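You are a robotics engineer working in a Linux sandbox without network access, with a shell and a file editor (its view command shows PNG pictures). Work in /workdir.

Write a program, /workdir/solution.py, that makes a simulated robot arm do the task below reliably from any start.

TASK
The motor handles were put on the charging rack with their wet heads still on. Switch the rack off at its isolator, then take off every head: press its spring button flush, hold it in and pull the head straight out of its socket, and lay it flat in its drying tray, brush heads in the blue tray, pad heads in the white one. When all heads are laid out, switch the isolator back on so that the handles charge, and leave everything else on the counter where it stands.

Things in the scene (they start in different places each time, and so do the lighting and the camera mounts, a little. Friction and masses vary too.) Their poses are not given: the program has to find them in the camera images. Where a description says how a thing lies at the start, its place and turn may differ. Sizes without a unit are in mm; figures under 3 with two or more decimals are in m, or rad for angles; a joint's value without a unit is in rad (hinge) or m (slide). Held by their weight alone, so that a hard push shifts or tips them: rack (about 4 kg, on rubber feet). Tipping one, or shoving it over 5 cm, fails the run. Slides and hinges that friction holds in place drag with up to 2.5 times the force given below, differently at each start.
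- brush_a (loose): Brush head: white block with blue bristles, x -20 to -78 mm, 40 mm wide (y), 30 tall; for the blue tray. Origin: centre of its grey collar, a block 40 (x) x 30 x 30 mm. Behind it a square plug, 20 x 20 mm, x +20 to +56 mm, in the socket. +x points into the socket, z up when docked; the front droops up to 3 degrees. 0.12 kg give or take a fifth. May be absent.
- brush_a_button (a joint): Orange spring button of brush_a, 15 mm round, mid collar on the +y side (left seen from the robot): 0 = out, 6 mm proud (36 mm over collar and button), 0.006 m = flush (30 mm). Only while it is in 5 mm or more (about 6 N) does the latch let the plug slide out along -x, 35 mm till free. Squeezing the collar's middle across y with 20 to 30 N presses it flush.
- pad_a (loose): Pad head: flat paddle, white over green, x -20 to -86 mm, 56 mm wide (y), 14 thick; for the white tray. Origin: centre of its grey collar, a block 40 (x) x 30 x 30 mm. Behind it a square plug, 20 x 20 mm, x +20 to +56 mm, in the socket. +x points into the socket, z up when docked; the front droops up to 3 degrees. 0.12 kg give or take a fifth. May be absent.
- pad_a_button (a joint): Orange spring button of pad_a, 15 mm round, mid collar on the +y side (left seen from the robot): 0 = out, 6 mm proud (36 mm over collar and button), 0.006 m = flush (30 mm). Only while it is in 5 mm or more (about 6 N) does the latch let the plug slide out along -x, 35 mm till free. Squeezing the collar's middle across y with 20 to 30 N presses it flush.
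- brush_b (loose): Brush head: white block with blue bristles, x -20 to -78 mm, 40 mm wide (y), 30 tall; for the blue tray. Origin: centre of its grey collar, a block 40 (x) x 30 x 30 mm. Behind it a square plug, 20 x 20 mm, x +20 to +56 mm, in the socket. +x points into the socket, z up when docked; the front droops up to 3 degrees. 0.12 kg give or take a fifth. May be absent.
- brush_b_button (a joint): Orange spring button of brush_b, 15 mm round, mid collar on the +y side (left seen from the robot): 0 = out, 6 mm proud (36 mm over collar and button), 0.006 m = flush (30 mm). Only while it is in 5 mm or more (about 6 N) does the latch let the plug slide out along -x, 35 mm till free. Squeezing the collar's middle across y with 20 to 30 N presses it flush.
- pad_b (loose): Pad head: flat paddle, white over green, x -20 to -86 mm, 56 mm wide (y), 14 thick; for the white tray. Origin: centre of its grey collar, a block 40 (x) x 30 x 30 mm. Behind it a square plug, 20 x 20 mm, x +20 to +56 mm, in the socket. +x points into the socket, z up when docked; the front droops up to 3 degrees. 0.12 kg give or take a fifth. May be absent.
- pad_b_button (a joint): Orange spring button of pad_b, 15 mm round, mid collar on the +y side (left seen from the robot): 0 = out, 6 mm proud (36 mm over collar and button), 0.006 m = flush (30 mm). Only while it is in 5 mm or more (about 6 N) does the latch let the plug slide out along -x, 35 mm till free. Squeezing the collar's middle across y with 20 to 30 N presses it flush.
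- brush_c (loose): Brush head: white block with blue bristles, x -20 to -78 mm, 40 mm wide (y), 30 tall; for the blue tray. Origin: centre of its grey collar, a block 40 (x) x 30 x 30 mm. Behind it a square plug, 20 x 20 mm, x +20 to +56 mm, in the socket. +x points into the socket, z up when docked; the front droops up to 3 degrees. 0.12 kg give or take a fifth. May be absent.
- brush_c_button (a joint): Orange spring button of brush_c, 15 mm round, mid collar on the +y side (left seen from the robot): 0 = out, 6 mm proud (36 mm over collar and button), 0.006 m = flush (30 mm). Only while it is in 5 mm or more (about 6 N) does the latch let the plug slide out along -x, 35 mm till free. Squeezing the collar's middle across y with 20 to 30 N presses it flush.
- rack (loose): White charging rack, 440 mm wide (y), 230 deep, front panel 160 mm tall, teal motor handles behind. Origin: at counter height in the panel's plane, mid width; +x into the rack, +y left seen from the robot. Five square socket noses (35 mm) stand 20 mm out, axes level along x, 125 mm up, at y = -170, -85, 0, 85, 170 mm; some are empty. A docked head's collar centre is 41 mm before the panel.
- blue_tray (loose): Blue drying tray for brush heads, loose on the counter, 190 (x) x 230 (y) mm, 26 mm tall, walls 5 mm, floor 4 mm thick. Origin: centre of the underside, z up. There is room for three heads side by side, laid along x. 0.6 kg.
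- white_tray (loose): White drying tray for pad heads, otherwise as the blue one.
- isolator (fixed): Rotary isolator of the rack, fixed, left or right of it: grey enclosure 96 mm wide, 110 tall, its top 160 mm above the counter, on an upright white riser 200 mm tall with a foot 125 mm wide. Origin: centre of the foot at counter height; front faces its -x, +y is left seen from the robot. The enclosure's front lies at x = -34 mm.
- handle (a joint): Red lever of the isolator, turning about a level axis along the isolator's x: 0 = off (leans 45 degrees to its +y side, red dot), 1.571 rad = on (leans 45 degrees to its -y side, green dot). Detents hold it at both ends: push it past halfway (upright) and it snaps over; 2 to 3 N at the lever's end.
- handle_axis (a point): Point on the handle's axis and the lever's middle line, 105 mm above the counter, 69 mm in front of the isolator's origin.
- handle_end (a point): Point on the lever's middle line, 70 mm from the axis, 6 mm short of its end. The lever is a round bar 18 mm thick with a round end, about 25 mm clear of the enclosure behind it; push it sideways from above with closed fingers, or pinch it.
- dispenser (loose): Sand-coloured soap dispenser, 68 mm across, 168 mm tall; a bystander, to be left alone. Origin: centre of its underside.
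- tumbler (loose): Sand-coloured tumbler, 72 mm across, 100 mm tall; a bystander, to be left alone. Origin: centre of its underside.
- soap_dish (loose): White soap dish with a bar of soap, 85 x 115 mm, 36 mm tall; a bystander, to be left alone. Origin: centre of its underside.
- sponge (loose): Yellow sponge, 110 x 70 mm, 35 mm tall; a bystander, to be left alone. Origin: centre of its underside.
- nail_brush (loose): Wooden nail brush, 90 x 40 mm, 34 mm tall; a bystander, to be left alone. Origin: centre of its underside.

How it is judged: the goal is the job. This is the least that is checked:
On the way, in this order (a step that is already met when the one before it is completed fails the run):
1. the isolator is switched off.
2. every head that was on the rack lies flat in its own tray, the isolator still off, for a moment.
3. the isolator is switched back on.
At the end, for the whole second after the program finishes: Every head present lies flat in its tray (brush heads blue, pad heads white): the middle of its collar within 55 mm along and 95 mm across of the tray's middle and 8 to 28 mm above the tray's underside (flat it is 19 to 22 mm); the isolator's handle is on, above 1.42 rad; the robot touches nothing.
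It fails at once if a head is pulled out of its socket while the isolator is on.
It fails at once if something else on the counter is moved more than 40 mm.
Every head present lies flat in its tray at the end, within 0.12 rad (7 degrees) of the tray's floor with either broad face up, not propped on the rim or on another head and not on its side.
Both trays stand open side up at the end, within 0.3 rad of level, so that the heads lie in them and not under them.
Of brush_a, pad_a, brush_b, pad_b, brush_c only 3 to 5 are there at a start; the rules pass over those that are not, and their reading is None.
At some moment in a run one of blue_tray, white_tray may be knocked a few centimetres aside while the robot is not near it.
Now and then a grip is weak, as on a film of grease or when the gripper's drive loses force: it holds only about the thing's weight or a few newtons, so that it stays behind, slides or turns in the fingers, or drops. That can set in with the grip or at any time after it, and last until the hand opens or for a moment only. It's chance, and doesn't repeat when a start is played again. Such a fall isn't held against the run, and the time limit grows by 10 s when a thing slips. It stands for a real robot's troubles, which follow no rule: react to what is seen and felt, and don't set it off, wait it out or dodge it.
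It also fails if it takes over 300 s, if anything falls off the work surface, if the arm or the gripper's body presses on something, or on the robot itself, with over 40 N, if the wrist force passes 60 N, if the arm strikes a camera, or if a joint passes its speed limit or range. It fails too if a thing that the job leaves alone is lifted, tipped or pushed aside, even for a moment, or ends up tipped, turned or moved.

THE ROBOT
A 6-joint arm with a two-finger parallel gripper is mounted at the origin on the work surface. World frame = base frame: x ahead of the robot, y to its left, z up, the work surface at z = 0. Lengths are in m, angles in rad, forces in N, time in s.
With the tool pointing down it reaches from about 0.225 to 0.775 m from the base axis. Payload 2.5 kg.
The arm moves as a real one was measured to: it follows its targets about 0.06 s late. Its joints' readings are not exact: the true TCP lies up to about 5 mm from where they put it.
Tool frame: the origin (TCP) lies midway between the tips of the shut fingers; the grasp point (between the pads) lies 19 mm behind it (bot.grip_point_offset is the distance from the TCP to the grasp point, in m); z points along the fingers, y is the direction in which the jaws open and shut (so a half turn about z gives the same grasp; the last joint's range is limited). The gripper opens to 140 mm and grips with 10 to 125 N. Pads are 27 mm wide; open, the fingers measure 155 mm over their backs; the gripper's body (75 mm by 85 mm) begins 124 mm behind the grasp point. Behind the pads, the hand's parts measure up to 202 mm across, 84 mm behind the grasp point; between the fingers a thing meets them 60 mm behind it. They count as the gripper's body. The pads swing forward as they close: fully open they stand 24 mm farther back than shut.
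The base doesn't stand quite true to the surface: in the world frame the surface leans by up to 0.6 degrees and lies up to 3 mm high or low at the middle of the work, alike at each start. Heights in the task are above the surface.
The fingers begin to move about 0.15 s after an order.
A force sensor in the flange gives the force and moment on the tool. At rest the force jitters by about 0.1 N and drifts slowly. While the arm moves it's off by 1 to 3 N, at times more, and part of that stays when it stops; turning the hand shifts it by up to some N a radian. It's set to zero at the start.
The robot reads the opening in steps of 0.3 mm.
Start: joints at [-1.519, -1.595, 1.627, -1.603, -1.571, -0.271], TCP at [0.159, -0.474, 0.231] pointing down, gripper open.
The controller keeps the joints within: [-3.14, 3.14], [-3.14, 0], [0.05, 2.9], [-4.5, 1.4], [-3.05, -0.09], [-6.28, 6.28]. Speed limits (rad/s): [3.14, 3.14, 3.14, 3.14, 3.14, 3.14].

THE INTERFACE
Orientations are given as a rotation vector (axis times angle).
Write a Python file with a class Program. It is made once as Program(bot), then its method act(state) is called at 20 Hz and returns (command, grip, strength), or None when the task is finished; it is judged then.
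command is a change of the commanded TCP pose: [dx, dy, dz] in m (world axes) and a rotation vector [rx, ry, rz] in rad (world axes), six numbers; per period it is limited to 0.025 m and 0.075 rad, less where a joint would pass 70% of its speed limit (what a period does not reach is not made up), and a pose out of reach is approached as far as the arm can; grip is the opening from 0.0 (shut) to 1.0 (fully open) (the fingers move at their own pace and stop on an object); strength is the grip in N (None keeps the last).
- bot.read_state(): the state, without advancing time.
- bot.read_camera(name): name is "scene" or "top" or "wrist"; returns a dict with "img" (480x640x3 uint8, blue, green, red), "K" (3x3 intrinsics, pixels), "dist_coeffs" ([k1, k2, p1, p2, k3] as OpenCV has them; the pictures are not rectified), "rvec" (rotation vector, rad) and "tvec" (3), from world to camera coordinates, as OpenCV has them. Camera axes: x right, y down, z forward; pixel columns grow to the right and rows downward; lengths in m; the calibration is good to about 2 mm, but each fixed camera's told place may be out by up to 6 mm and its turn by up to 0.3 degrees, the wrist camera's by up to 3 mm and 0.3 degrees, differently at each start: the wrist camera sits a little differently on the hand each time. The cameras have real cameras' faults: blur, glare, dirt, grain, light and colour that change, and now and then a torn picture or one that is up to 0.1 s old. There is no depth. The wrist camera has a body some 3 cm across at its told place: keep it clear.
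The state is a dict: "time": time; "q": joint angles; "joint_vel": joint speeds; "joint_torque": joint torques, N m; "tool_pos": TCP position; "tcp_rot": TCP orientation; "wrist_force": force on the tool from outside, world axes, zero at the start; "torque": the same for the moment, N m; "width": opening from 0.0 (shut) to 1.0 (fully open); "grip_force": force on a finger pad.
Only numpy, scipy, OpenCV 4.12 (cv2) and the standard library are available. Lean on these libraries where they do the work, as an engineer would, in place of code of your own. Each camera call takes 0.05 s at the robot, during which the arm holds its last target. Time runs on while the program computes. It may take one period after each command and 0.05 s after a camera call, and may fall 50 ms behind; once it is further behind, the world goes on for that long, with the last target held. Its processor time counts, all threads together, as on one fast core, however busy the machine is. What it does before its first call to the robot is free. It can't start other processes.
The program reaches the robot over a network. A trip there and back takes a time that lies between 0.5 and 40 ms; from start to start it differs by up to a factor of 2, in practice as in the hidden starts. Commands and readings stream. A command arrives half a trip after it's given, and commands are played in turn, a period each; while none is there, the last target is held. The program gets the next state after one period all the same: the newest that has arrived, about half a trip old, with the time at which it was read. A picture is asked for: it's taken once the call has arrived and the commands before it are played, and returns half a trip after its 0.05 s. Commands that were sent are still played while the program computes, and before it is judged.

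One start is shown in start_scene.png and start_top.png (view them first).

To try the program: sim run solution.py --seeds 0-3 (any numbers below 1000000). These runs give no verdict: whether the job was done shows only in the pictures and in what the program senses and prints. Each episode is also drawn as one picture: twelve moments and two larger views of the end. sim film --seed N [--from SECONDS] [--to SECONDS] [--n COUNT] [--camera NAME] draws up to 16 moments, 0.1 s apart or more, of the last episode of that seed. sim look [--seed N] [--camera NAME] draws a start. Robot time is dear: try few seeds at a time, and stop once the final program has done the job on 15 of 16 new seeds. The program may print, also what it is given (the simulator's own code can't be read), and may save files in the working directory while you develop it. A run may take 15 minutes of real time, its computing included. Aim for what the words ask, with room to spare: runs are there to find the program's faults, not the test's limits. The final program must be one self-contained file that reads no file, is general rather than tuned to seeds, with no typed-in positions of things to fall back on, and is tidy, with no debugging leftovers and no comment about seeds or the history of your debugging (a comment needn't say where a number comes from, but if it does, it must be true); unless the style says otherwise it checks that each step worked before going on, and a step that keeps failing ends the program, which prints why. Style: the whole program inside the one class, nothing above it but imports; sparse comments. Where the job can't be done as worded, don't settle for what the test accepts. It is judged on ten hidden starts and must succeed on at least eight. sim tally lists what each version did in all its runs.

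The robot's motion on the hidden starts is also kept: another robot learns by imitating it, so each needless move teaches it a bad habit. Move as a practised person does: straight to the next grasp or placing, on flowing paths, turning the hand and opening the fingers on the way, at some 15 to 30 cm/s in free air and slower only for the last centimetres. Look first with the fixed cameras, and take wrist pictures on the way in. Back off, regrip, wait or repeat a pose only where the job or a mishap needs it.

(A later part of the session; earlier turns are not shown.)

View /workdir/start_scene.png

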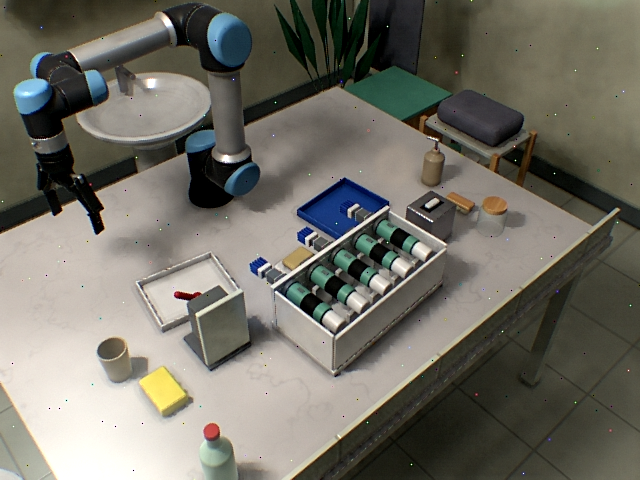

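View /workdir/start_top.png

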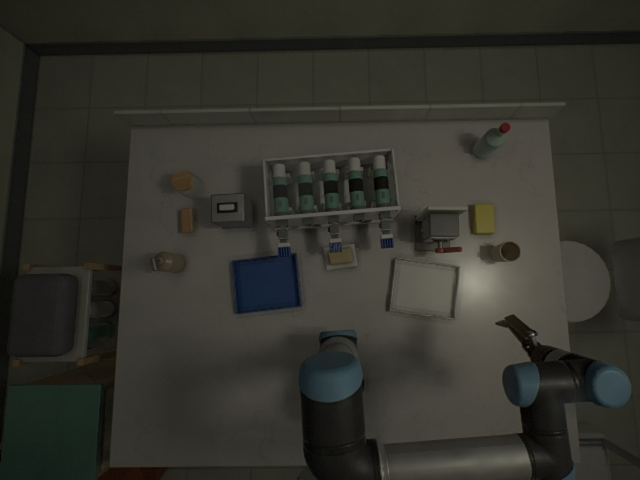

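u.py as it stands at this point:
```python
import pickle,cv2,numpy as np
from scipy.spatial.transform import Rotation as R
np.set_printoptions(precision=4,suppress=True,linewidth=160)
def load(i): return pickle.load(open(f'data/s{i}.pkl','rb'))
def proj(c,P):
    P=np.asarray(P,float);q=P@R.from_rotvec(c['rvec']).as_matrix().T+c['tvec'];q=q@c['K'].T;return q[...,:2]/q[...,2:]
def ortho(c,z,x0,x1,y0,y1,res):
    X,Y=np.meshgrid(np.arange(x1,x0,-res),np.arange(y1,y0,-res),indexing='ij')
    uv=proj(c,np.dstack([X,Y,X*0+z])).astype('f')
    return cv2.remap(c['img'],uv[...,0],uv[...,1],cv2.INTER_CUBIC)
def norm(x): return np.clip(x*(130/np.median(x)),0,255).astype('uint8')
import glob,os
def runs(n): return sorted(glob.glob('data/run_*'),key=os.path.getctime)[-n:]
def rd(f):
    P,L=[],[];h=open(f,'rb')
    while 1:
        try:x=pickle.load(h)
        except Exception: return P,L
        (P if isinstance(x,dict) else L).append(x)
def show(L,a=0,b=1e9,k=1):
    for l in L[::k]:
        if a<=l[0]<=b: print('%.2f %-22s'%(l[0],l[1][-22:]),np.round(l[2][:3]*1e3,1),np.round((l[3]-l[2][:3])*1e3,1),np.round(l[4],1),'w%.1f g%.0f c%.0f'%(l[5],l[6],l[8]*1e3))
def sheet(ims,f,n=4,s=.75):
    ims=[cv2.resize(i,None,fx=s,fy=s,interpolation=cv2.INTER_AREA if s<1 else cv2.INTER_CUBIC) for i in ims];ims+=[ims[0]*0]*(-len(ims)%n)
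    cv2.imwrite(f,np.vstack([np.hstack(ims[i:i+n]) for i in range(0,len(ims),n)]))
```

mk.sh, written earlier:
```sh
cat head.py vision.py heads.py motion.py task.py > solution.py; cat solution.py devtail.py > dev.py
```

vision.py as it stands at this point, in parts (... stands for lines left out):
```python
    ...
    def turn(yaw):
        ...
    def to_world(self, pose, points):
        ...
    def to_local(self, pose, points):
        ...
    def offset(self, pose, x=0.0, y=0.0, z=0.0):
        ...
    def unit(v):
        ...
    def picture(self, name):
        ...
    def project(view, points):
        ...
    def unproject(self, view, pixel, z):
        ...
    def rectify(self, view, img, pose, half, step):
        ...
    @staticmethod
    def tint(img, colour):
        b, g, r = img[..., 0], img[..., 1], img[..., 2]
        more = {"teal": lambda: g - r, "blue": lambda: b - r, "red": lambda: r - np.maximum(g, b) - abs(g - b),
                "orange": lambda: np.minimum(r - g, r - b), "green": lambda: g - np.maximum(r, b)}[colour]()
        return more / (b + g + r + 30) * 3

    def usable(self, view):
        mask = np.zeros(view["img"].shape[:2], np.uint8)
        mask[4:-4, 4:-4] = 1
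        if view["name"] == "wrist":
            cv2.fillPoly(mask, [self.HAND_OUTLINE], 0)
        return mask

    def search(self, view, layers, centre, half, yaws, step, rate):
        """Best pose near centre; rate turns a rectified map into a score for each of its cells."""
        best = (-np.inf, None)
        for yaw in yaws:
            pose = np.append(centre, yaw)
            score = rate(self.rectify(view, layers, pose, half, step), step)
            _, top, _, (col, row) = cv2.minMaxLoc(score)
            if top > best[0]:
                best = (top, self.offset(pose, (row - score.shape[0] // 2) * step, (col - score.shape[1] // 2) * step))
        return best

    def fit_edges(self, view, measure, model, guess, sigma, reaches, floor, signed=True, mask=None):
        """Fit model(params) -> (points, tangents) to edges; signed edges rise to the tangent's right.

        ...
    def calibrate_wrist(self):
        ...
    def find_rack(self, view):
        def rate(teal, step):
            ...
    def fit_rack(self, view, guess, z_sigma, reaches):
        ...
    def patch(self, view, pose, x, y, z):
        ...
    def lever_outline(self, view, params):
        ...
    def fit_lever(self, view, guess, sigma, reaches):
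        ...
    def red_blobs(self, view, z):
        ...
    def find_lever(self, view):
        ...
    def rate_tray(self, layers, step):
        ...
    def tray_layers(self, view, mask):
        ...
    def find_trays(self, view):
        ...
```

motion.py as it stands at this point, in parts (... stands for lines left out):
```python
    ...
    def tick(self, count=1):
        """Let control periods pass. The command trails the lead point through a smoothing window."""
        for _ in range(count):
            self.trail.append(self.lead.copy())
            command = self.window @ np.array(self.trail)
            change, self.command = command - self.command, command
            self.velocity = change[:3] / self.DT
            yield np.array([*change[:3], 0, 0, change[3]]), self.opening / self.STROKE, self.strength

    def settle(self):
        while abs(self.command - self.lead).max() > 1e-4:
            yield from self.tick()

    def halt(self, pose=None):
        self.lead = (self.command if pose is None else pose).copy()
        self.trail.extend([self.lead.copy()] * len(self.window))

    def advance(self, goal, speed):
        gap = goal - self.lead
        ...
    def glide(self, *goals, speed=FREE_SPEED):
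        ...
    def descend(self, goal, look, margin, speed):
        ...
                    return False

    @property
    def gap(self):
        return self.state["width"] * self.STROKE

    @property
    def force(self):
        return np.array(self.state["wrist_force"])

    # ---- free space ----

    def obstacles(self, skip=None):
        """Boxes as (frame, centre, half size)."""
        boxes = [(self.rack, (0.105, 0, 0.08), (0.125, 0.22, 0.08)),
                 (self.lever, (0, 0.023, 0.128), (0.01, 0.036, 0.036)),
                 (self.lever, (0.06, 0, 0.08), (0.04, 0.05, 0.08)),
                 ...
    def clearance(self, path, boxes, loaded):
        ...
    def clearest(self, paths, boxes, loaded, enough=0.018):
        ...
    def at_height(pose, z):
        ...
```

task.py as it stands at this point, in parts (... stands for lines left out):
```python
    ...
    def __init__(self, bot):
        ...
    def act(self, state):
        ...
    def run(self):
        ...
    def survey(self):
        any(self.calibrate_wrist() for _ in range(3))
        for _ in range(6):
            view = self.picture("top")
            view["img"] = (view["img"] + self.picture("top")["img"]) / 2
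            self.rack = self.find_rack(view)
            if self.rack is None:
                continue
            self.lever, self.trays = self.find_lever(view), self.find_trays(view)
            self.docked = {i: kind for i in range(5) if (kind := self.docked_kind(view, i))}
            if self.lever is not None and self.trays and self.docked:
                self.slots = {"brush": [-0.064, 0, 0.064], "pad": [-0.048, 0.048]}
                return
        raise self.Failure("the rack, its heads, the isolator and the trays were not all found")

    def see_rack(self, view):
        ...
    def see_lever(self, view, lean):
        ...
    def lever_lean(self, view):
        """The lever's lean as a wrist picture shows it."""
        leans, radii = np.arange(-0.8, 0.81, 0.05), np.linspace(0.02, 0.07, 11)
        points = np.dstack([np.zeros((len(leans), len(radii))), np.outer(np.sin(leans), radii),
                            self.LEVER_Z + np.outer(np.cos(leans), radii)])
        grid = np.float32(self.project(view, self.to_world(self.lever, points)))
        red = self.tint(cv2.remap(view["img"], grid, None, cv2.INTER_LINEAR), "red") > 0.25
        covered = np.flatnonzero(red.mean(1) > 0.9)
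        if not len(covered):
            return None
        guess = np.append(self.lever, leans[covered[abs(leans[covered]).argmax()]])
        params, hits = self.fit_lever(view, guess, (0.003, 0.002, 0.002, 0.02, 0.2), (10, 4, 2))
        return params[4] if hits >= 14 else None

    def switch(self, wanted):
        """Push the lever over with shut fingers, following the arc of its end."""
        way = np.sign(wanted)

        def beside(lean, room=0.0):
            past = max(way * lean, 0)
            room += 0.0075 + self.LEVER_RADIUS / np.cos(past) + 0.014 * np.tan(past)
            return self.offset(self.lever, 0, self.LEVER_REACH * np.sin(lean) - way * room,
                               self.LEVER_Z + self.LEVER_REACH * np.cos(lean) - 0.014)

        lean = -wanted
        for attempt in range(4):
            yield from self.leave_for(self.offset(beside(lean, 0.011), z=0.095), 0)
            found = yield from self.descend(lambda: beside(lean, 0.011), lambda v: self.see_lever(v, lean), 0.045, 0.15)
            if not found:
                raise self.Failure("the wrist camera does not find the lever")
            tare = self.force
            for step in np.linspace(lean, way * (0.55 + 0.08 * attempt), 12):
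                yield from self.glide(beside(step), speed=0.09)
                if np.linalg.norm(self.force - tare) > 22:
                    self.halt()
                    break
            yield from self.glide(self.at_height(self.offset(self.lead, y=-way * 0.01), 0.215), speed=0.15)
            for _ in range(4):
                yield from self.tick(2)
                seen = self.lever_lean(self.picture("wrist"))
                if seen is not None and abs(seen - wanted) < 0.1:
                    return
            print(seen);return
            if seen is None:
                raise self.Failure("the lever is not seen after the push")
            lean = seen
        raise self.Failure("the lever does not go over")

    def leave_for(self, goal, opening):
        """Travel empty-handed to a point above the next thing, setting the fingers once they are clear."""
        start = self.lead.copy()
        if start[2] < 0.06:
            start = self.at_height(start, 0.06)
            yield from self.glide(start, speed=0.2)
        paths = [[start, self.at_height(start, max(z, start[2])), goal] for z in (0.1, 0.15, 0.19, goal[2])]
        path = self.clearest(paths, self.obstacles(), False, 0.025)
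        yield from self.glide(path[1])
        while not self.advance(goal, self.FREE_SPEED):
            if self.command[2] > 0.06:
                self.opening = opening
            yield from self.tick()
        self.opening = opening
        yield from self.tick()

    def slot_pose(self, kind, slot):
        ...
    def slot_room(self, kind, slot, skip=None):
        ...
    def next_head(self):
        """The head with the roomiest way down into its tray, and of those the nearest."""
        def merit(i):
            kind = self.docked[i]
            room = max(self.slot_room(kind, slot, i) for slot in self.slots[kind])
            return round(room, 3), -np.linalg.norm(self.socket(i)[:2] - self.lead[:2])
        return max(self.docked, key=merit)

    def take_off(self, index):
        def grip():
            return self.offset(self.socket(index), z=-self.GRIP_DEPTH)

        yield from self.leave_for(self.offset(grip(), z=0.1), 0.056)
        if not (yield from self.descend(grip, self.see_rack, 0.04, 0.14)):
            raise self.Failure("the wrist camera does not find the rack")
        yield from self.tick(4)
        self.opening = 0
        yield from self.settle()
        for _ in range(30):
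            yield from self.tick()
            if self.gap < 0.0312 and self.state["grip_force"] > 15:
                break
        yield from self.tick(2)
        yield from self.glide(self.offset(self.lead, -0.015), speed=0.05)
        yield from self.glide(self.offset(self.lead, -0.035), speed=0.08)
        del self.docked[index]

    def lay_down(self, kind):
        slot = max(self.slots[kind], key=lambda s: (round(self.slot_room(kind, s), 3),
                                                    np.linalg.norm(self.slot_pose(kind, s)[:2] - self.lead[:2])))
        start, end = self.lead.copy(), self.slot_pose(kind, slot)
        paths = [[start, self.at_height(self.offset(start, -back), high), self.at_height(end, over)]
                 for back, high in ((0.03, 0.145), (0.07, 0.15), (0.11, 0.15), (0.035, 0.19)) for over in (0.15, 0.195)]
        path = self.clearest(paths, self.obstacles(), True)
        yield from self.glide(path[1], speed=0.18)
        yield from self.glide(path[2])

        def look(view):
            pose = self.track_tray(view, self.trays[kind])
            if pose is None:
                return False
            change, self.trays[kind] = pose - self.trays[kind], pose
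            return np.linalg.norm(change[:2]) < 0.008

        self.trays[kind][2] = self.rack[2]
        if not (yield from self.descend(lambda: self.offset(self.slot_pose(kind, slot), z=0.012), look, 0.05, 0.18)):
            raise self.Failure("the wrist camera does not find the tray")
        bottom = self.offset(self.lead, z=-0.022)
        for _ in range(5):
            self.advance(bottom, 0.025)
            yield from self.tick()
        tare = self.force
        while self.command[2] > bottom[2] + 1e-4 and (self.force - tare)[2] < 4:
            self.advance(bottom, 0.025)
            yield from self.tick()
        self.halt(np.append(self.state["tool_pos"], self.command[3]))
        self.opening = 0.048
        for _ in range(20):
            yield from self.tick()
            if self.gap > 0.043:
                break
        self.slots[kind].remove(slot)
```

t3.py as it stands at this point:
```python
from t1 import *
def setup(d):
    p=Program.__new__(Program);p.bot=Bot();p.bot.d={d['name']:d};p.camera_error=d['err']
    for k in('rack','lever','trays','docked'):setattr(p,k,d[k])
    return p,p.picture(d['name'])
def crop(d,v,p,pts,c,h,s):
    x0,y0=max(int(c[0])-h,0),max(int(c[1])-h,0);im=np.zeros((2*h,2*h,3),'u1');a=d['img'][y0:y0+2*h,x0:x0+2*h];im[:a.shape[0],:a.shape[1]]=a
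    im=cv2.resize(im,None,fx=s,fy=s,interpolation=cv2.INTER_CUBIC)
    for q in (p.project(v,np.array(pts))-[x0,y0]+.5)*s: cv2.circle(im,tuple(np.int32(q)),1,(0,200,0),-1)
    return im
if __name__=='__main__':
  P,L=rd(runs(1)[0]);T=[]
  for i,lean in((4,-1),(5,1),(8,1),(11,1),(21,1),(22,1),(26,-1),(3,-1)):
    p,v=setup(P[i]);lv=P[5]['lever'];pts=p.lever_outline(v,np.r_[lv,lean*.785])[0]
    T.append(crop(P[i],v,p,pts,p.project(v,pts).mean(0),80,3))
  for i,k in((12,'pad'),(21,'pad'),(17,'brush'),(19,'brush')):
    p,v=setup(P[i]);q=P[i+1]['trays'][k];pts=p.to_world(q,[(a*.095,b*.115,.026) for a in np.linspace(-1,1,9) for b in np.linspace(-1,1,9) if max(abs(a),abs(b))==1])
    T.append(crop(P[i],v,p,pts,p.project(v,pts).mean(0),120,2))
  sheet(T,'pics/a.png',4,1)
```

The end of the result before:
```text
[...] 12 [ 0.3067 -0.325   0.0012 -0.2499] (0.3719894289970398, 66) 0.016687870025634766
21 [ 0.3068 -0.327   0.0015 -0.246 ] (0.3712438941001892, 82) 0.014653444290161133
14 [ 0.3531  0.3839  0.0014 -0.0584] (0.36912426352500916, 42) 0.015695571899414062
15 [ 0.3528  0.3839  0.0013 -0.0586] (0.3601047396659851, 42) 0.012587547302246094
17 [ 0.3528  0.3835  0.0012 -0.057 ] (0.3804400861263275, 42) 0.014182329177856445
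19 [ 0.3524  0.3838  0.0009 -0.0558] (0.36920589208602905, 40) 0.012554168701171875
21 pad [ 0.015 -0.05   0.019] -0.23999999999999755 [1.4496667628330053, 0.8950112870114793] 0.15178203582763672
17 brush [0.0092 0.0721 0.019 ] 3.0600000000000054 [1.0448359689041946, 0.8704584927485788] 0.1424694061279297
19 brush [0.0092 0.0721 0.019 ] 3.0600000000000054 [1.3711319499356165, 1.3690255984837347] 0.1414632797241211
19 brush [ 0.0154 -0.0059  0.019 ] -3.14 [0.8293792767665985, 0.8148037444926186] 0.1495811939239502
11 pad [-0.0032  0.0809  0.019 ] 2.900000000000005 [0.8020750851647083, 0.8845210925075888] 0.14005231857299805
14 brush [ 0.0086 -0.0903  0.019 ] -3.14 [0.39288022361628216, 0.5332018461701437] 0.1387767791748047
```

```bash
cd /workdir; cat > head.py <<'E'
import itertools
from collections import deque

import cv2
import numpy as np
from scipy.optimize import least_squares
from scipy.spatial.transform import Rotation


class Program:
    """Poses are [x, y, z, yaw]. The hand points down, with its camera on the pose's +x side."""

    class Failure(Exception):
        pass

    class Dropped(Exception):
        pass

    class Bumped(Exception):
        pass

    DT, STROKE, SQUEEZE = 0.05, 0.14, 30.0
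    FREE_SPEED, TURN_SPEED = 0.28, 1.2
    GRIP_DEPTH = 0.01  # how far the fingertips reach below the middle of a collar
    SOCKETS = np.arange(-2, 3) * 0.085
    COLLAR_X, COLLAR_Z = -0.041, 0.125
    TRAY_HALF, TRAY_RIM, TRAY_FLOOR = np.array([0.095, 0.115]), 0.026, 0.004
    SLOTS = {"brush": (-0.064, 0, 0.064), "pad": (-0.048, 0.048)}
    HEAD_HALF = (0.09, 0.032)
    LEVER_Z, LEVER_REACH, LEVER_RADIUS = 0.105, 0.067, 0.009
    ON, OFF = -np.pi / 4, np.pi / 4  # the lever's lean from upright towards +y

E
python3 - <<'E'
s=open('vision.py').read()
a=s.index("    def usable");b=s.index("    def search")
s=s[:a]+'''    def usable(self, view):
        """The pixels that the hand, and a head in it, do not hide."""
        mask = np.zeros(view["img"].shape[:2], np.uint8)
        mask[4:-4, 4:-4] = 1
        if view["name"] == "wrist":
            spread = (self.gap - 0.056) * 600
            left = [(258, 257), (258, 298), (240, 335), (234, 400), (234, 480), (0, 480), (0, 430), (180, 300), (240, 257)]
            right = [(316, 257), (316, 294), (322, 325), (304, 370), (298, 480), (520, 480), (520, 430), (385, 300), (332, 257)]
            parts = [np.add(left, (-spread, 0)), np.add(right, (spread, 0)), [(150, 385), (400, 385), (400, 480), (150, 480)]]
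            if self.held:
                parts.append([(262, 195), (312, 195), (325, 400), (245, 400)])
            for part in parts:
                cv2.fillPoly(mask, [np.int32(part)], 0)
        return mask

'''+s[b:]
open('vision.py','w').write(s)
s=open('motion.py').read()
s=s.replace('''self.opening / self.STROKE, self.strength
''','''self.opening / self.STROKE, self.SQUEEZE
            self.forces.append(np.array(self.state["wrist_force"]))
            if self.held and self.gap < 0.018:
                raise self.Dropped
            if self.guard and np.linalg.norm(self.forces[-1] - self.resting_force()) > self.guard:
                self.stop()
                raise self.Bumped

    def resting_force(self):
        return np.median(self.forces, axis=0)

    def stop(self):
        """Hold the hand where it is now, short of where it was sent."""
        self.halt(np.append(self.state["tool_pos"], self.command[3]))
''')
s=s.replace('''    @property
    def force(self):
        return np.array(self.state["wrist_force"])

''','')
open('motion.py','w').write(s)
E
cat > task.py <<'E'
    # ---- the job ----

    def __init__(self, bot):
        cv2.setNumThreads(1)
        self.bot = bot
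        self.state = bot.read_state()
        hand = Rotation.from_rotvec(self.state["tcp_rot"]).as_matrix()
        self.command = np.append(self.state["tool_pos"], np.arctan2(hand[1, 0], hand[0, 0]))
        self.window = np.hanning(11)[1:-1] / np.hanning(11).sum()
        self.trail = deque(maxlen=len(self.window))
        self.halt(self.command)
        self.velocity = np.zeros(3)
        self.opening, self.held, self.guard = self.STROKE, None, None
        self.forces = deque([np.zeros(3)], maxlen=21)
        self.camera_error = np.zeros(3)
        self.laid, self.strays = {"brush": [], "pad": []}, []
        self.script = self.run()

    def act(self, state):
        self.state = state
        try:
            return next(self.script, None)
        except self.Failure as failure:
            print("Stopped:", failure)
            return None

    def run(self):
        self.survey()
        yield from self.switch(self.OFF)
        while self.docked:
            index = self.next_head()
            kind = self.docked[index]
            try:
                yield from self.take_off(index)
                yield from self.lay_down(kind)
            except self.Dropped:
                print("DROP", self.state["time"], kind)
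                self.held = None
                at = self.command.copy()
                self.opening = 0.056
                for dx in (0, -0.07):
                    yield from self.glide(self.at_height(self.offset(at, dx), 0.19))
                    yield from self.settle()
                    yield from self.tick(10)
                    self.picture("wrist")
                    self.picture("top")
        yield from self.switch(self.ON)
        yield from self.settle()

    def survey(self):
        any(self.calibrate_wrist() for _ in range(3))
        for _ in range(6):
            view = self.picture("top")
            view["img"] = (view["img"] + self.picture("top")["img"]) / 2
            self.rack = self.find_rack(view)
            if self.rack is None:
                continue
            self.lever, self.trays = self.find_lever(view), self.find_trays(view)
            self.docked = {i: kind for i in range(5) if (kind := self.docked_kind(view, i))}
            if self.lever is not None and self.trays and self.docked:
                self.slots = {k: list(v) for k, v in self.SLOTS.items()}
                return
        raise self.Failure("the rack, its heads, the isolator and the trays were not all found")

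    def see_rack(self, view):
        pose = self.fit_rack(view, self.rack, 0.005, (18, 6, 2))
        if pose is None:
            return False
        change, self.rack = pose - self.rack, pose
        return np.linalg.norm(change[:3]) < 0.004

    def see_tray(self, view, kind):
        pose = self.track_tray(view, kind)
        if pose is None:
            return False
        change, self.trays[kind] = pose - self.trays[kind], pose
        return np.linalg.norm(change[:3]) < 0.006

    def see_lever(self, view, lean):
        guess = np.append(self.lever, lean)
        middle = self.to_world(self.lever, [0, 0.03 * np.sin(lean), 0.127])
        blob = min(self.red_blobs(view, middle[2]), key=lambda b: np.linalg.norm(b - middle), default=None)
        if blob is None or np.linalg.norm(blob - middle) > 0.04:
            return False
        guess[:2] += (blob - middle)[:2]
        params, hits = self.fit_lever(view, guess, (0.01, 0.01, 1e-4, 0.05, 1e-3), (8, 4, 2))
        if hits < 14:
            return False
        change, self.lever = params[:4] - self.lever, params[:4]
        return np.linalg.norm(change[:2]) < 0.004

    def lever_lean(self, view):
        """The lever's lean as a wrist picture shows it."""
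        leans, radii = np.arange(-0.8, 0.81, 0.05), np.linspace(0.02, 0.07, 11)
        points = np.dstack([np.zeros((len(leans), len(radii))), np.outer(np.sin(leans), radii),
                            self.LEVER_Z + np.outer(np.cos(leans), radii)])
        grid = np.float32(self.project(view, self.to_world(self.lever, points)))
        red = self.tint(cv2.remap(view["img"], grid, None, cv2.INTER_LINEAR), "red") > 0.25
        covered = np.flatnonzero(red.mean(1) > 0.8)
        if not len(covered):
            return None
        guess = np.append(self.lever, leans[covered[abs(leans[covered]).argmax()]])
        params, hits = self.fit_lever(view, guess, (0.003, 0.002, 0.001, 0.05, 0.2), (10, 4, 2))
        return params[4] if hits >= 14 else None

    def switch(self, wanted):
        """Push the lever over with shut fingers, following the arc of its end."""
        way = np.sign(wanted)

        def beside(lean, room=0.0):
            past = max(way * lean, 0)
            room += 0.0075 + self.LEVER_RADIUS / np.cos(past) + 0.014 * np.tan(past)
            return self.offset(self.lever, 0, self.LEVER_REACH * np.sin(lean) - way * room,
                               self.LEVER_Z + self.LEVER_REACH * np.cos(lean) - 0.014)

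        lean = -wanted
        for attempt in range(4):
            yield from self.leave_for(self.offset(beside(lean, 0.012), z=0.095), 0)
            found = yield from self.descend(lambda: beside(lean, 0.012), lambda v: self.see_lever(v, lean), 0.045, 0.15)
            if not found:
                raise self.Failure("the wrist camera does not find the lever")
            yield from self.tick()
            yield from self.glide(*map(beside, np.linspace(lean, way * (0.55 + 0.08 * attempt), 8)), speed=0.09)
            yield from self.glide(self.at_height(self.offset(self.lead, y=-way * 0.006), 0.215), speed=0.17)
            for _ in range(4):
                yield from self.tick(2)
                seen = self.lever_lean(self.picture("wrist"))
                print("lean", seen)
                if seen is not None and abs(seen - wanted) < 0.1:
                    return
            return
        raise self.Failure("the lever does not go over")

    def leave_for(self, goal, opening):
        """Travel empty-handed to a point above the next thing, setting the fingers once they are clear."""
        start = self.lead.copy()
        paths = [[start, self.at_height(start, max(z, start[2])), goal] for z in (0.1, 0.15, 0.19, goal[2])]
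        path = self.clearest(paths, self.obstacles(), False, 0.025)
        yield from self.glide(path[1])
        while not self.advance(goal, self.FREE_SPEED):
            if self.command[2] > 0.06:
                self.opening = opening
            yield from self.tick()
        self.opening = opening
        yield from self.tick()

    def slot_pose(self, kind, slot):
        return self.offset(self.trays[kind], 0.013, slot, self.TRAY_FLOOR + 0.015 - self.GRIP_DEPTH)

    def slot_room(self, kind, slot, skip=None):
        pose = self.slot_pose(kind, slot)
        return min(self.clearance([pose, self.at_height(pose, 0.16)], self.obstacles(skip), True), 0.02)

    def next_head(self):
        """The head with the roomiest way down into its tray, and of those the nearest."""
        def merit(i):
            kind = self.docked[i]
            room = max(self.slot_room(kind, slot, i) for slot in self.slots[kind])
            return round(room, 3), -np.linalg.norm(self.socket(i)[:2] - self.lead[:2])
        return max(self.docked, key=merit)

    def take_off(self, index):
        def grip():
            return self.offset(self.socket(index), z=-self.GRIP_DEPTH)

        for attempt in range(4):
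            yield from self.leave_for(self.offset(grip(), z=0.1), 0.056)
            if not (yield from self.descend(grip, self.see_rack, 0.04, 0.14)):
                raise self.Failure("the wrist camera does not find the rack")
            yield from self.tick(4)
            self.opening = 0
            yield from self.settle()
            try:
                for _ in range(16):
                    yield from self.tick()
                    if self.gap < 0.03 and self.state["grip_force"] > 15:
                        break
                else:
                    raise self.Bumped
                self.guard = 18
                yield from self.glide(self.offset(self.lead, -0.01), speed=0.05)
                yield from self.glide(self.offset(self.lead, -0.04), speed=0.09)
                self.guard = None
                self.picture("wrist")
                break
            except self.Bumped:
                print("STUCK", self.state["time"], self.gap, self.state["grip_force"])
                self.guard = None
                self.opening = 0.056
                yield from self.tick(8)
                self.picture("wrist")
        self.held = self.docked.pop(index)

    def lay_down(self, kind):
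        slot = max(self.slots[kind], key=lambda s: (round(self.slot_room(kind, s), 3),
                                                    np.linalg.norm(self.slot_pose(kind, s)[:2] - self.lead[:2])))
        start, end = self.lead.copy(), self.slot_pose(kind, slot)
        paths = [[start, self.at_height(self.offset(start, -back), high), self.at_height(end, over)]
                 for back, high in ((0.03, 0.145), (0.07, 0.15), (0.11, 0.15), (0.035, 0.19)) for over in (0.16, 0.195)]
        path = self.clearest(paths, self.obstacles(), True)
        yield from self.glide(path[1], speed=0.18)
        yield from self.glide(path[2])
        if not (yield from self.descend(lambda: self.offset(self.slot_pose(kind, slot), z=0.016),
                                        lambda v: self.see_tray(v, kind), 0.05, 0.18)):
            raise self.Failure("the wrist camera does not find the tray")
        bottom, rest = self.offset(self.lead, z=-0.022), self.resting_force()
        while self.command[2] > bottom[2] + 1e-4 and (self.forces[-1] - rest)[2] < 4.5:
            self.advance(bottom, 0.022)
            yield from self.tick()
        self.stop()
        print("touch %.1f" % ((self.lead[2] - self.slot_pose(kind, slot)[2]) * 1e3), kind)
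        self.opening, self.held = 0.048, None
        for _ in range(20):
            yield from self.tick()
            if self.gap > 0.033:
                break
        self.slots[kind].remove(slot)
        self.last = kind, self.offset(self.slot_pose(kind, slot), z=self.GRIP_DEPTH)
        yield from self.glide(self.at_height(self.lead, 0.13), speed=0.22)
        self.picture("wrist")
E
sed -i "s/def halt(self, pose=None)/def halt(self, pose)/; s/(self.command if pose is None else pose).copy()/pose.copy()/" motion.py
sed -i "s/for k in('rack','lever','trays','docked')/for k in('rack','lever','trays','docked','last','held','laid','strays')/" devtail.py
sed -i "s/for k in('rack','lever','trays','docked'):setattr(p,k,d\[k\])/for k in('rack','lever','trays','docked','held'):setattr(p,k,d.get(k))\n    p.state={'width':d['gap']\/.14}/" t3.py
sh mk.sh; time sim run dev.py --seeds 1-4
```

```text
seed 1: ran (49.17 s, 0.05 s of it while the program computed)
  peaks (forces smoothed over 0.04 s; joint_speed as a share of its limit): {'wrist_N': 36.12, 'joint_speed': 0.28}
  printed:
    lean 0.822350386282453
    touch 12.5 brush
    touch 17.7 pad
    touch 6.6 brush
    touch 4.8 pad
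    touch 17.0 brush
    lean -0.7803676675860457
    data/run_220317066.pkl 41 pics
seed 2: ran (46.74 s, 0.1 s of it while the program computed)
  peaks (forces smoothed over 0.04 s; joint_speed as a share of its limit): {'wrist_N': 37.87, 'joint_speed': 0.28}
  printed:
    lean 0.8188159970495887
    touch 6.2 brush
    touch 6.2 brush
    touch 4.6 pad
    touch 0.1 pad
    touch 4.8 brush
    lean -0.8014685715114978
    data/run_220317388.pkl 33 pics
seed 3: ran (49.22 s, 0.06 s of it while the program computed)
  peaks (forces smoothed over 0.04 s; joint_speed as a share of its limit): {'wrist_N': 38.27, 'joint_speed': 0.3}
  printed:
    lean 0.8580329438739327
    touch 1.0 pad
    touch 6.7 brush
    touch 1.2 pad
    touch 3.8 brush
    touch 4.1 brush
    lean -0.8157937157854542
    data/run_220317006.pkl 34 pics
seed 4: stopped at 27.06 s: the force at the wrist passed 60 N (27.06 s, 0.07 s of it while the program computed)
  peaks (forces smoothed over 0.04 s; joint_speed as a share of its limit): {'wrist_N': 73.03, 'joint_speed': 0.25}
  printed:
    lean 0.7982697562675592
    touch 6.6 brush
    touch 7.0 brush
    touch 27.6 pad
seed 1 drawn, picture: /workdir/pics/film_25_1.png
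seed 2 drawn, picture: /workdir/pics/film_25_2.png
seed 3 drawn, picture: /workdir/pics/film_25_3.png
seed 4 drawn, picture: /workdir/pics/film_25_4.png
4 run

real	1m36.466s
user	0m0.033s
sys	0m0.000s
```

```bash
cd /workdir; cat > ev.py <<'E'
from u import *
import sys
for f in runs(int(sys.argv[1])):
    P,L=rd(f);F=np.array([l[4] for l in L]);print(f,L[-1][0]);last=-9
    for i,l in enumerate(L):
        d=F[i]-np.median(F[max(0,i-20):i+1],0)
        if np.linalg.norm(d)>14 and l[0]-last>.4 and 'switch' not in l[1]:
            j=i+np.linalg.norm(F[i:i+6]-np.median(F[max(0,i-20):i+1],0),axis=1).argmax();last=l[0]
            print('   t%.1f'%l[0],l[1],np.round(F[j]-np.median(F[max(0,i-20):i+1],0)),'z%.0f w%.1f'%(l[3][2]*1e3,l[5]))
    print('   odd grip',[(round(l[0],2),round(l[5],1),round(l[6])) for l in L if l[7]==0 and 'lay_down' in l[1] and (abs(l[5]-28.5)>.7 or l[6]<28)][:25])
E
python3 ev.py 4; python3 -c "
from u import *
for f in runs(4):
  P,L=rd(f)
  if L[-1][0]<30: show(L,26.3,28);A=[p['img'] for p in P[-4:]]
P,L=rd('data/run_220317066.pkl');B=[p for p in P if p['where'].startswith('lay_down')];print([(round(p['t'],1),p['where']) for p in B])
sheet(A+[p['img'] for p in B[:12]],'pics/a.png')"
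```

View /workdir/pics/a.png

```text
data/run_220317353.pkl 27.0083
   t18.5 lay_down [-8. -5. 26.] z14 w28.8
   t27.0 lay_down [-3. 14. 42.] z10 w28.8
   odd grip []
data/run_220317388.pkl 45.275
   t11.7 lay_down [-10. -10.  42.] z17 w28.5
   t18.6 lay_down [-10.  -7.  40.] z15 w28.8
   t26.9 lay_down [ 1.  2. 16.] z13 w28.8
   t33.6 lay_down [ 1.  3. 17.] z10 w28.8
   odd grip []
data/run_220317006.pkl 47.7667
   t13.4 lay_down [-0.  6. 18.] z19 w28.2
   t29.1 lay_down [ 1.  4. 17.] z15 w28.8
   t36.4 lay_down [-12.  -7.  41.] z15 w28.8
   t42.9 lay_down [-12.  -4.  41.] z15 w28.8
   odd grip []
data/run_220317066.pkl 47.7167
   t11.9 lay_down [-14.  -6.  37.] z23 w28.8
   t19.7 lay_down [ 1. 10. 39.] z14 w28.5
   t35.4 lay_down [ 2.  1. 18.] z15 w28.5
   t42.1 lay_down [-8. -1. 27.] z24 w28.8
   odd grip []
26.34 lay_down/descend       [ 375.8 -369.6   52. ] [8.5 1.7 8.2] [ 3.4 -0.1 -3. ] w28.8 g32 c0
26.39 lay_down/descend       [ 374.  -369.5   49.7] [6.4 0.7 6.7] [ 3.2 -0.8 -2.2] w28.8 g32 c0
26.44 lay_down/descend       [ 373.1 -369.2   48.2] [ 4.  -0.1  5. ] [ 3.6 -1.1 -1.1] w28.8 g32 c34
26.56 lay_down/descend       [ 372.8 -369.1   46.9] [ 0.9 -0.2  2.6] [ 5.1 -1.2 -1. ] w28.8 g32 c0
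26.61 lay_down/descend       [ 372.8 -369.1   44.8] [ 0.5 -0.2  3.9] [ 5.  -0.9 -0. ] w28.8 g32 c0
26.66 lay_down/descend       [ 372.9 -369.1   41.2] [ 0.  -0.1  6.2] [ 4.5 -0.3 -1.5] w28.8 g32 c0
26.71 lay_down/descend       [ 373.1 -369.    35.8] [-0.3 -0.   9.8] [ 5.2 -0.2  0.1] w28.8 g32 c0
26.76 lay_down               [ 373.3 -369.    28.8] [-0.4 -0.1 13.8] [ 5.3 -0.7 -0.6] w28.8 g32 c0
26.81 lay_down               [ 373.5 -369.    21.1] [-0.4 -0.2 17.1] [ 5.  -0.4 -0.5] w28.8 g32 c0
26.86 lay_down               [ 373.8 -369.    13.5] [-0.4 -0.2 18.6] [ 4.1 -0.6  0. ] w28.8 g32 c0
26.91 lay_down               [ 373.9 -369.     6.9] [-0.4 -0.2 17.8] [ 4.3  0.7 -0.3] w28.8 g32 c0
26.96 lay_down               [ 374.1 -369.     1.9] [-0.4 -0.  15.1] [ 4.4 -0.3 -1.3] w28.8 g32 c0
27.01 lay_down               [ 374.4 -369.2   10.5] [ 0. -0.  0.] [ 2.4 13.6 41.2] w28.8 g37 c0
[(10.3, 'lay_down/descend'), (10.5, 'lay_down/descend'), (11.1, 'lay_down/descend'), (12.5, 'lay_down'), (18.3, 'lay_down/descend'), (18.4, 'lay_down/descend'), (18.9, 'lay_down/descend'), (19.1, 'lay_down/descend'), (20.5, 'lay_down'), (26.3, 'lay_down/descend'), (26.5, 'lay_down/descend'), (28.6, 'lay_down'), (33.8, 'lay_down/descend'), (34.0, 'lay_down/descend'), (36.2, 'lay_down'), (41.1, 'lay_down/descend'), (41.3, 'lay_down/descend'), (42.8, 'lay_down')]
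```

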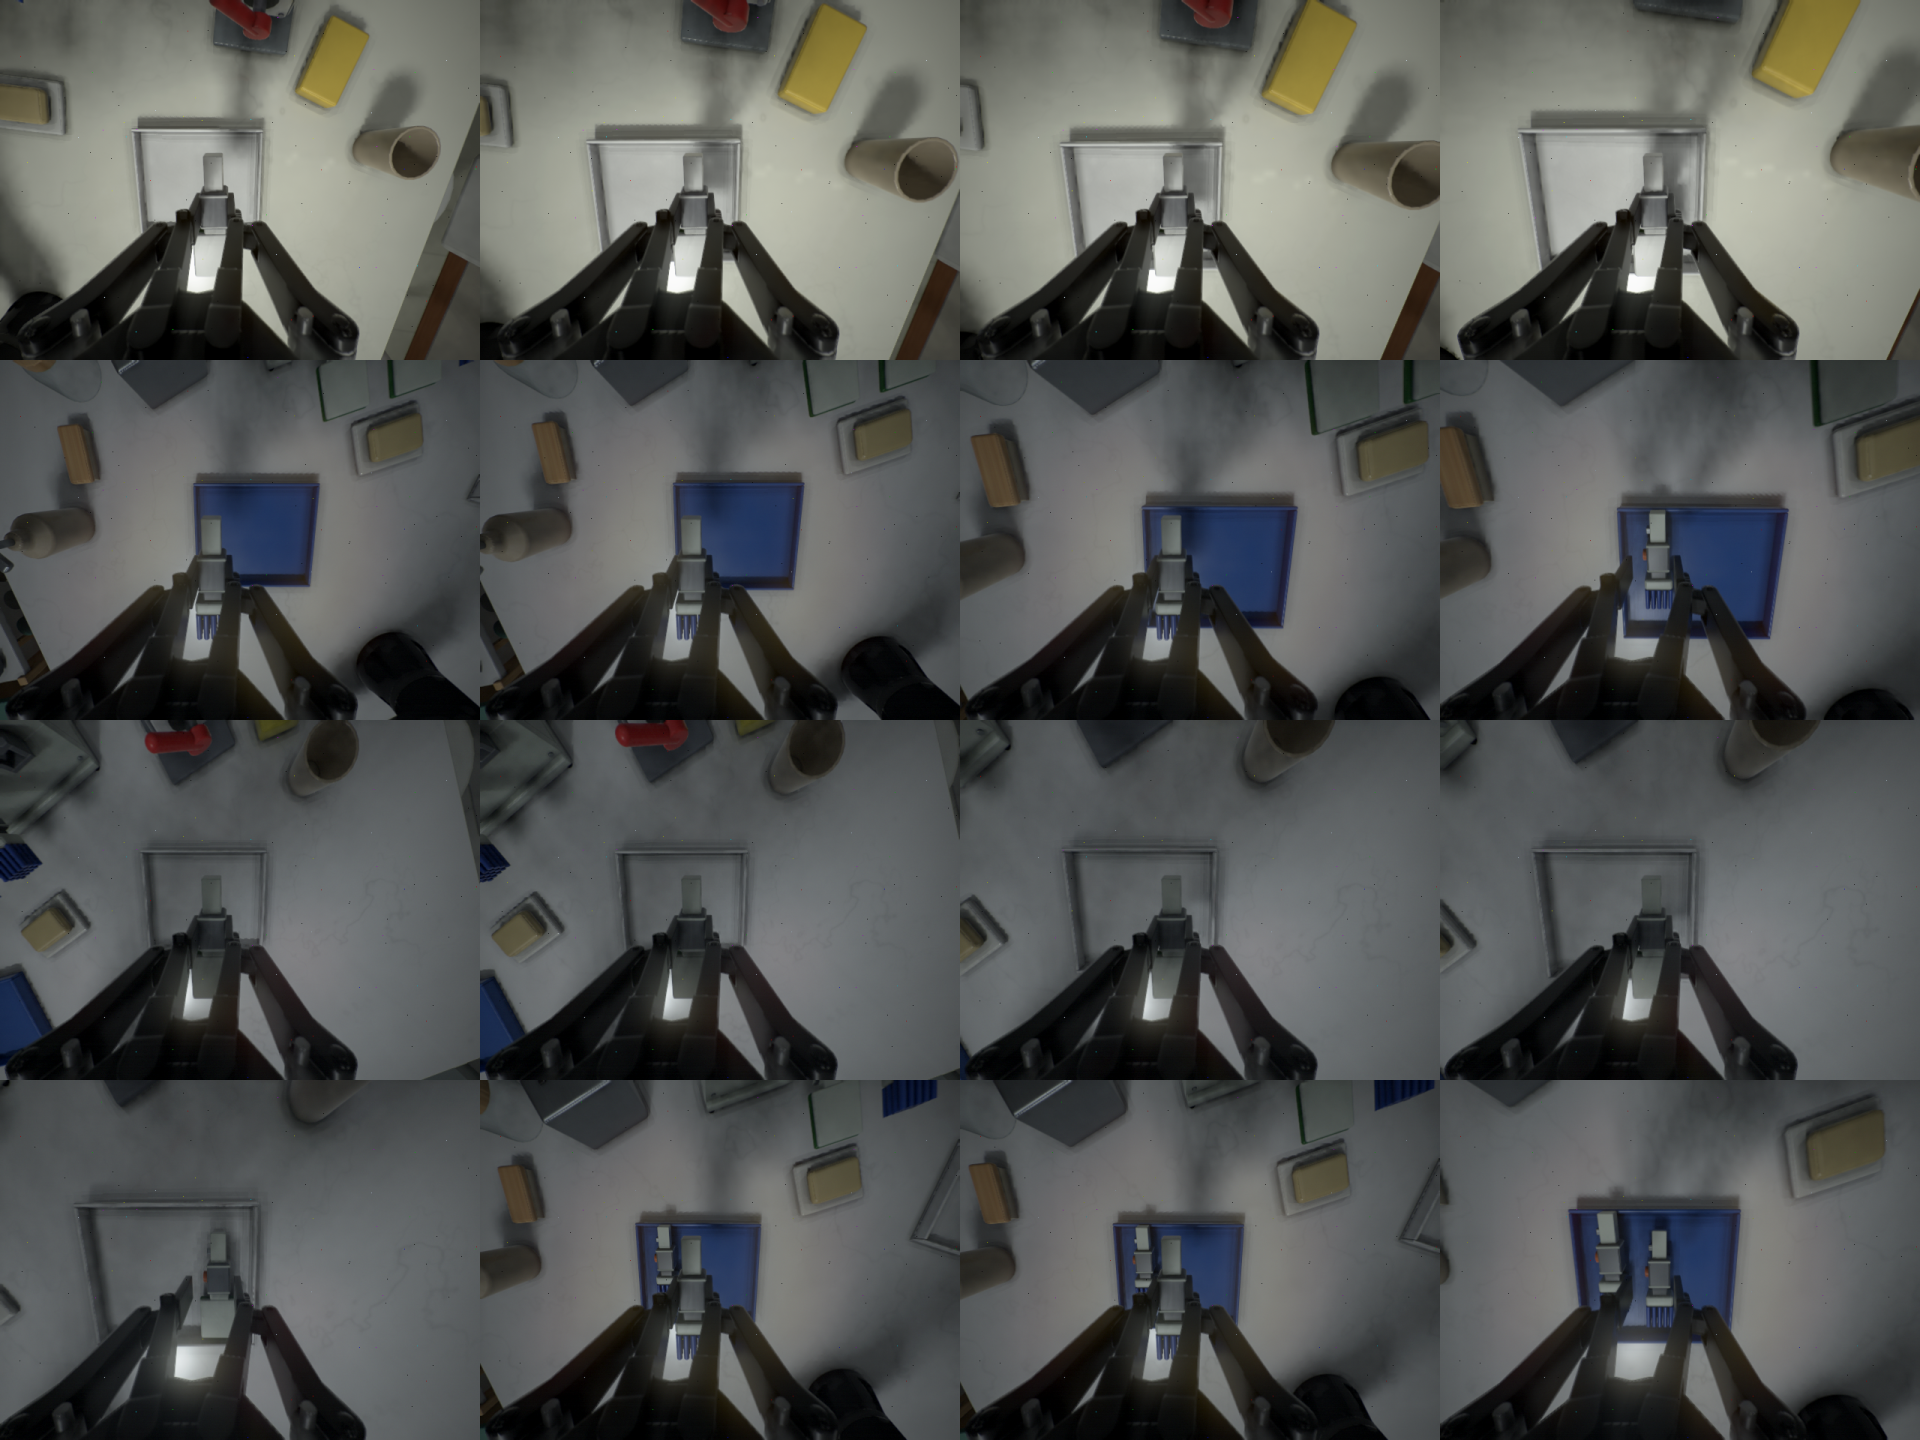

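```bash
cd /workdir; cat > t5.py <<'E'
from t3 import *
import sys
T=[]
for f in runs(int(sys.argv[1])):
  P,L=rd(f);print(f);top={}
  for i,d in enumerate(P):
    if 'lay_down/' in d['where'] and d['held']:
      p,v=setup(d);k=d['held'];top.setdefault(k,p.trays[k].copy())
      if len(sys.argv)>2:p.trays[k]=top[k]
      t=time.time();q=p.track_tray(v,k);print(len(T),'%.1f'%d['t'],k,'z%.0f'%(d['cmd'][2]*1e3),q,np.round(p.dbg,2),'rackz %.1f'%(p.rack[2]*1e3),'%.0fms'%((time.time()-t)*1e3))
      if q is None:q=p.trays[k]
      pts=p.to_world(q,[(a*.095,b*.115,.026) for a in np.linspace(-1,1,9) for b in np.linspace(-1,1,9) if max(abs(a),abs(b))==1])
      d['img']=norm(d['img']);T.append(crop(d,v,p,pts,p.project(v,pts).mean(0),120,1.3))
sheet(T[:36],'pics/a.png',6,1)
E
python3 t5.py 4
```

View /workdir/pics/a.png

```text
data/run_220317353.pkl
Traceback (most recent call last):
  File "/workdir/t5.py", line 10, in <module>
    t=time.time();q=p.track_tray(v,k);print(len(T),'%.1f'%d['t'],k,'z%.0f'%(d['cmd'][2]*1e3),q,np.round(p.dbg,2),'rackz %.1f'%(p.rack[2]*1e3),'%.0fms'%((time.time()-t)*1e3))
                    ~~~~~~~~~~~~^^^^^
  File "<string>", line 291, in track_tray
  File "<string>", line 97, in usable
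AttributeError: 'Program' object has no attribute 'gap'
```

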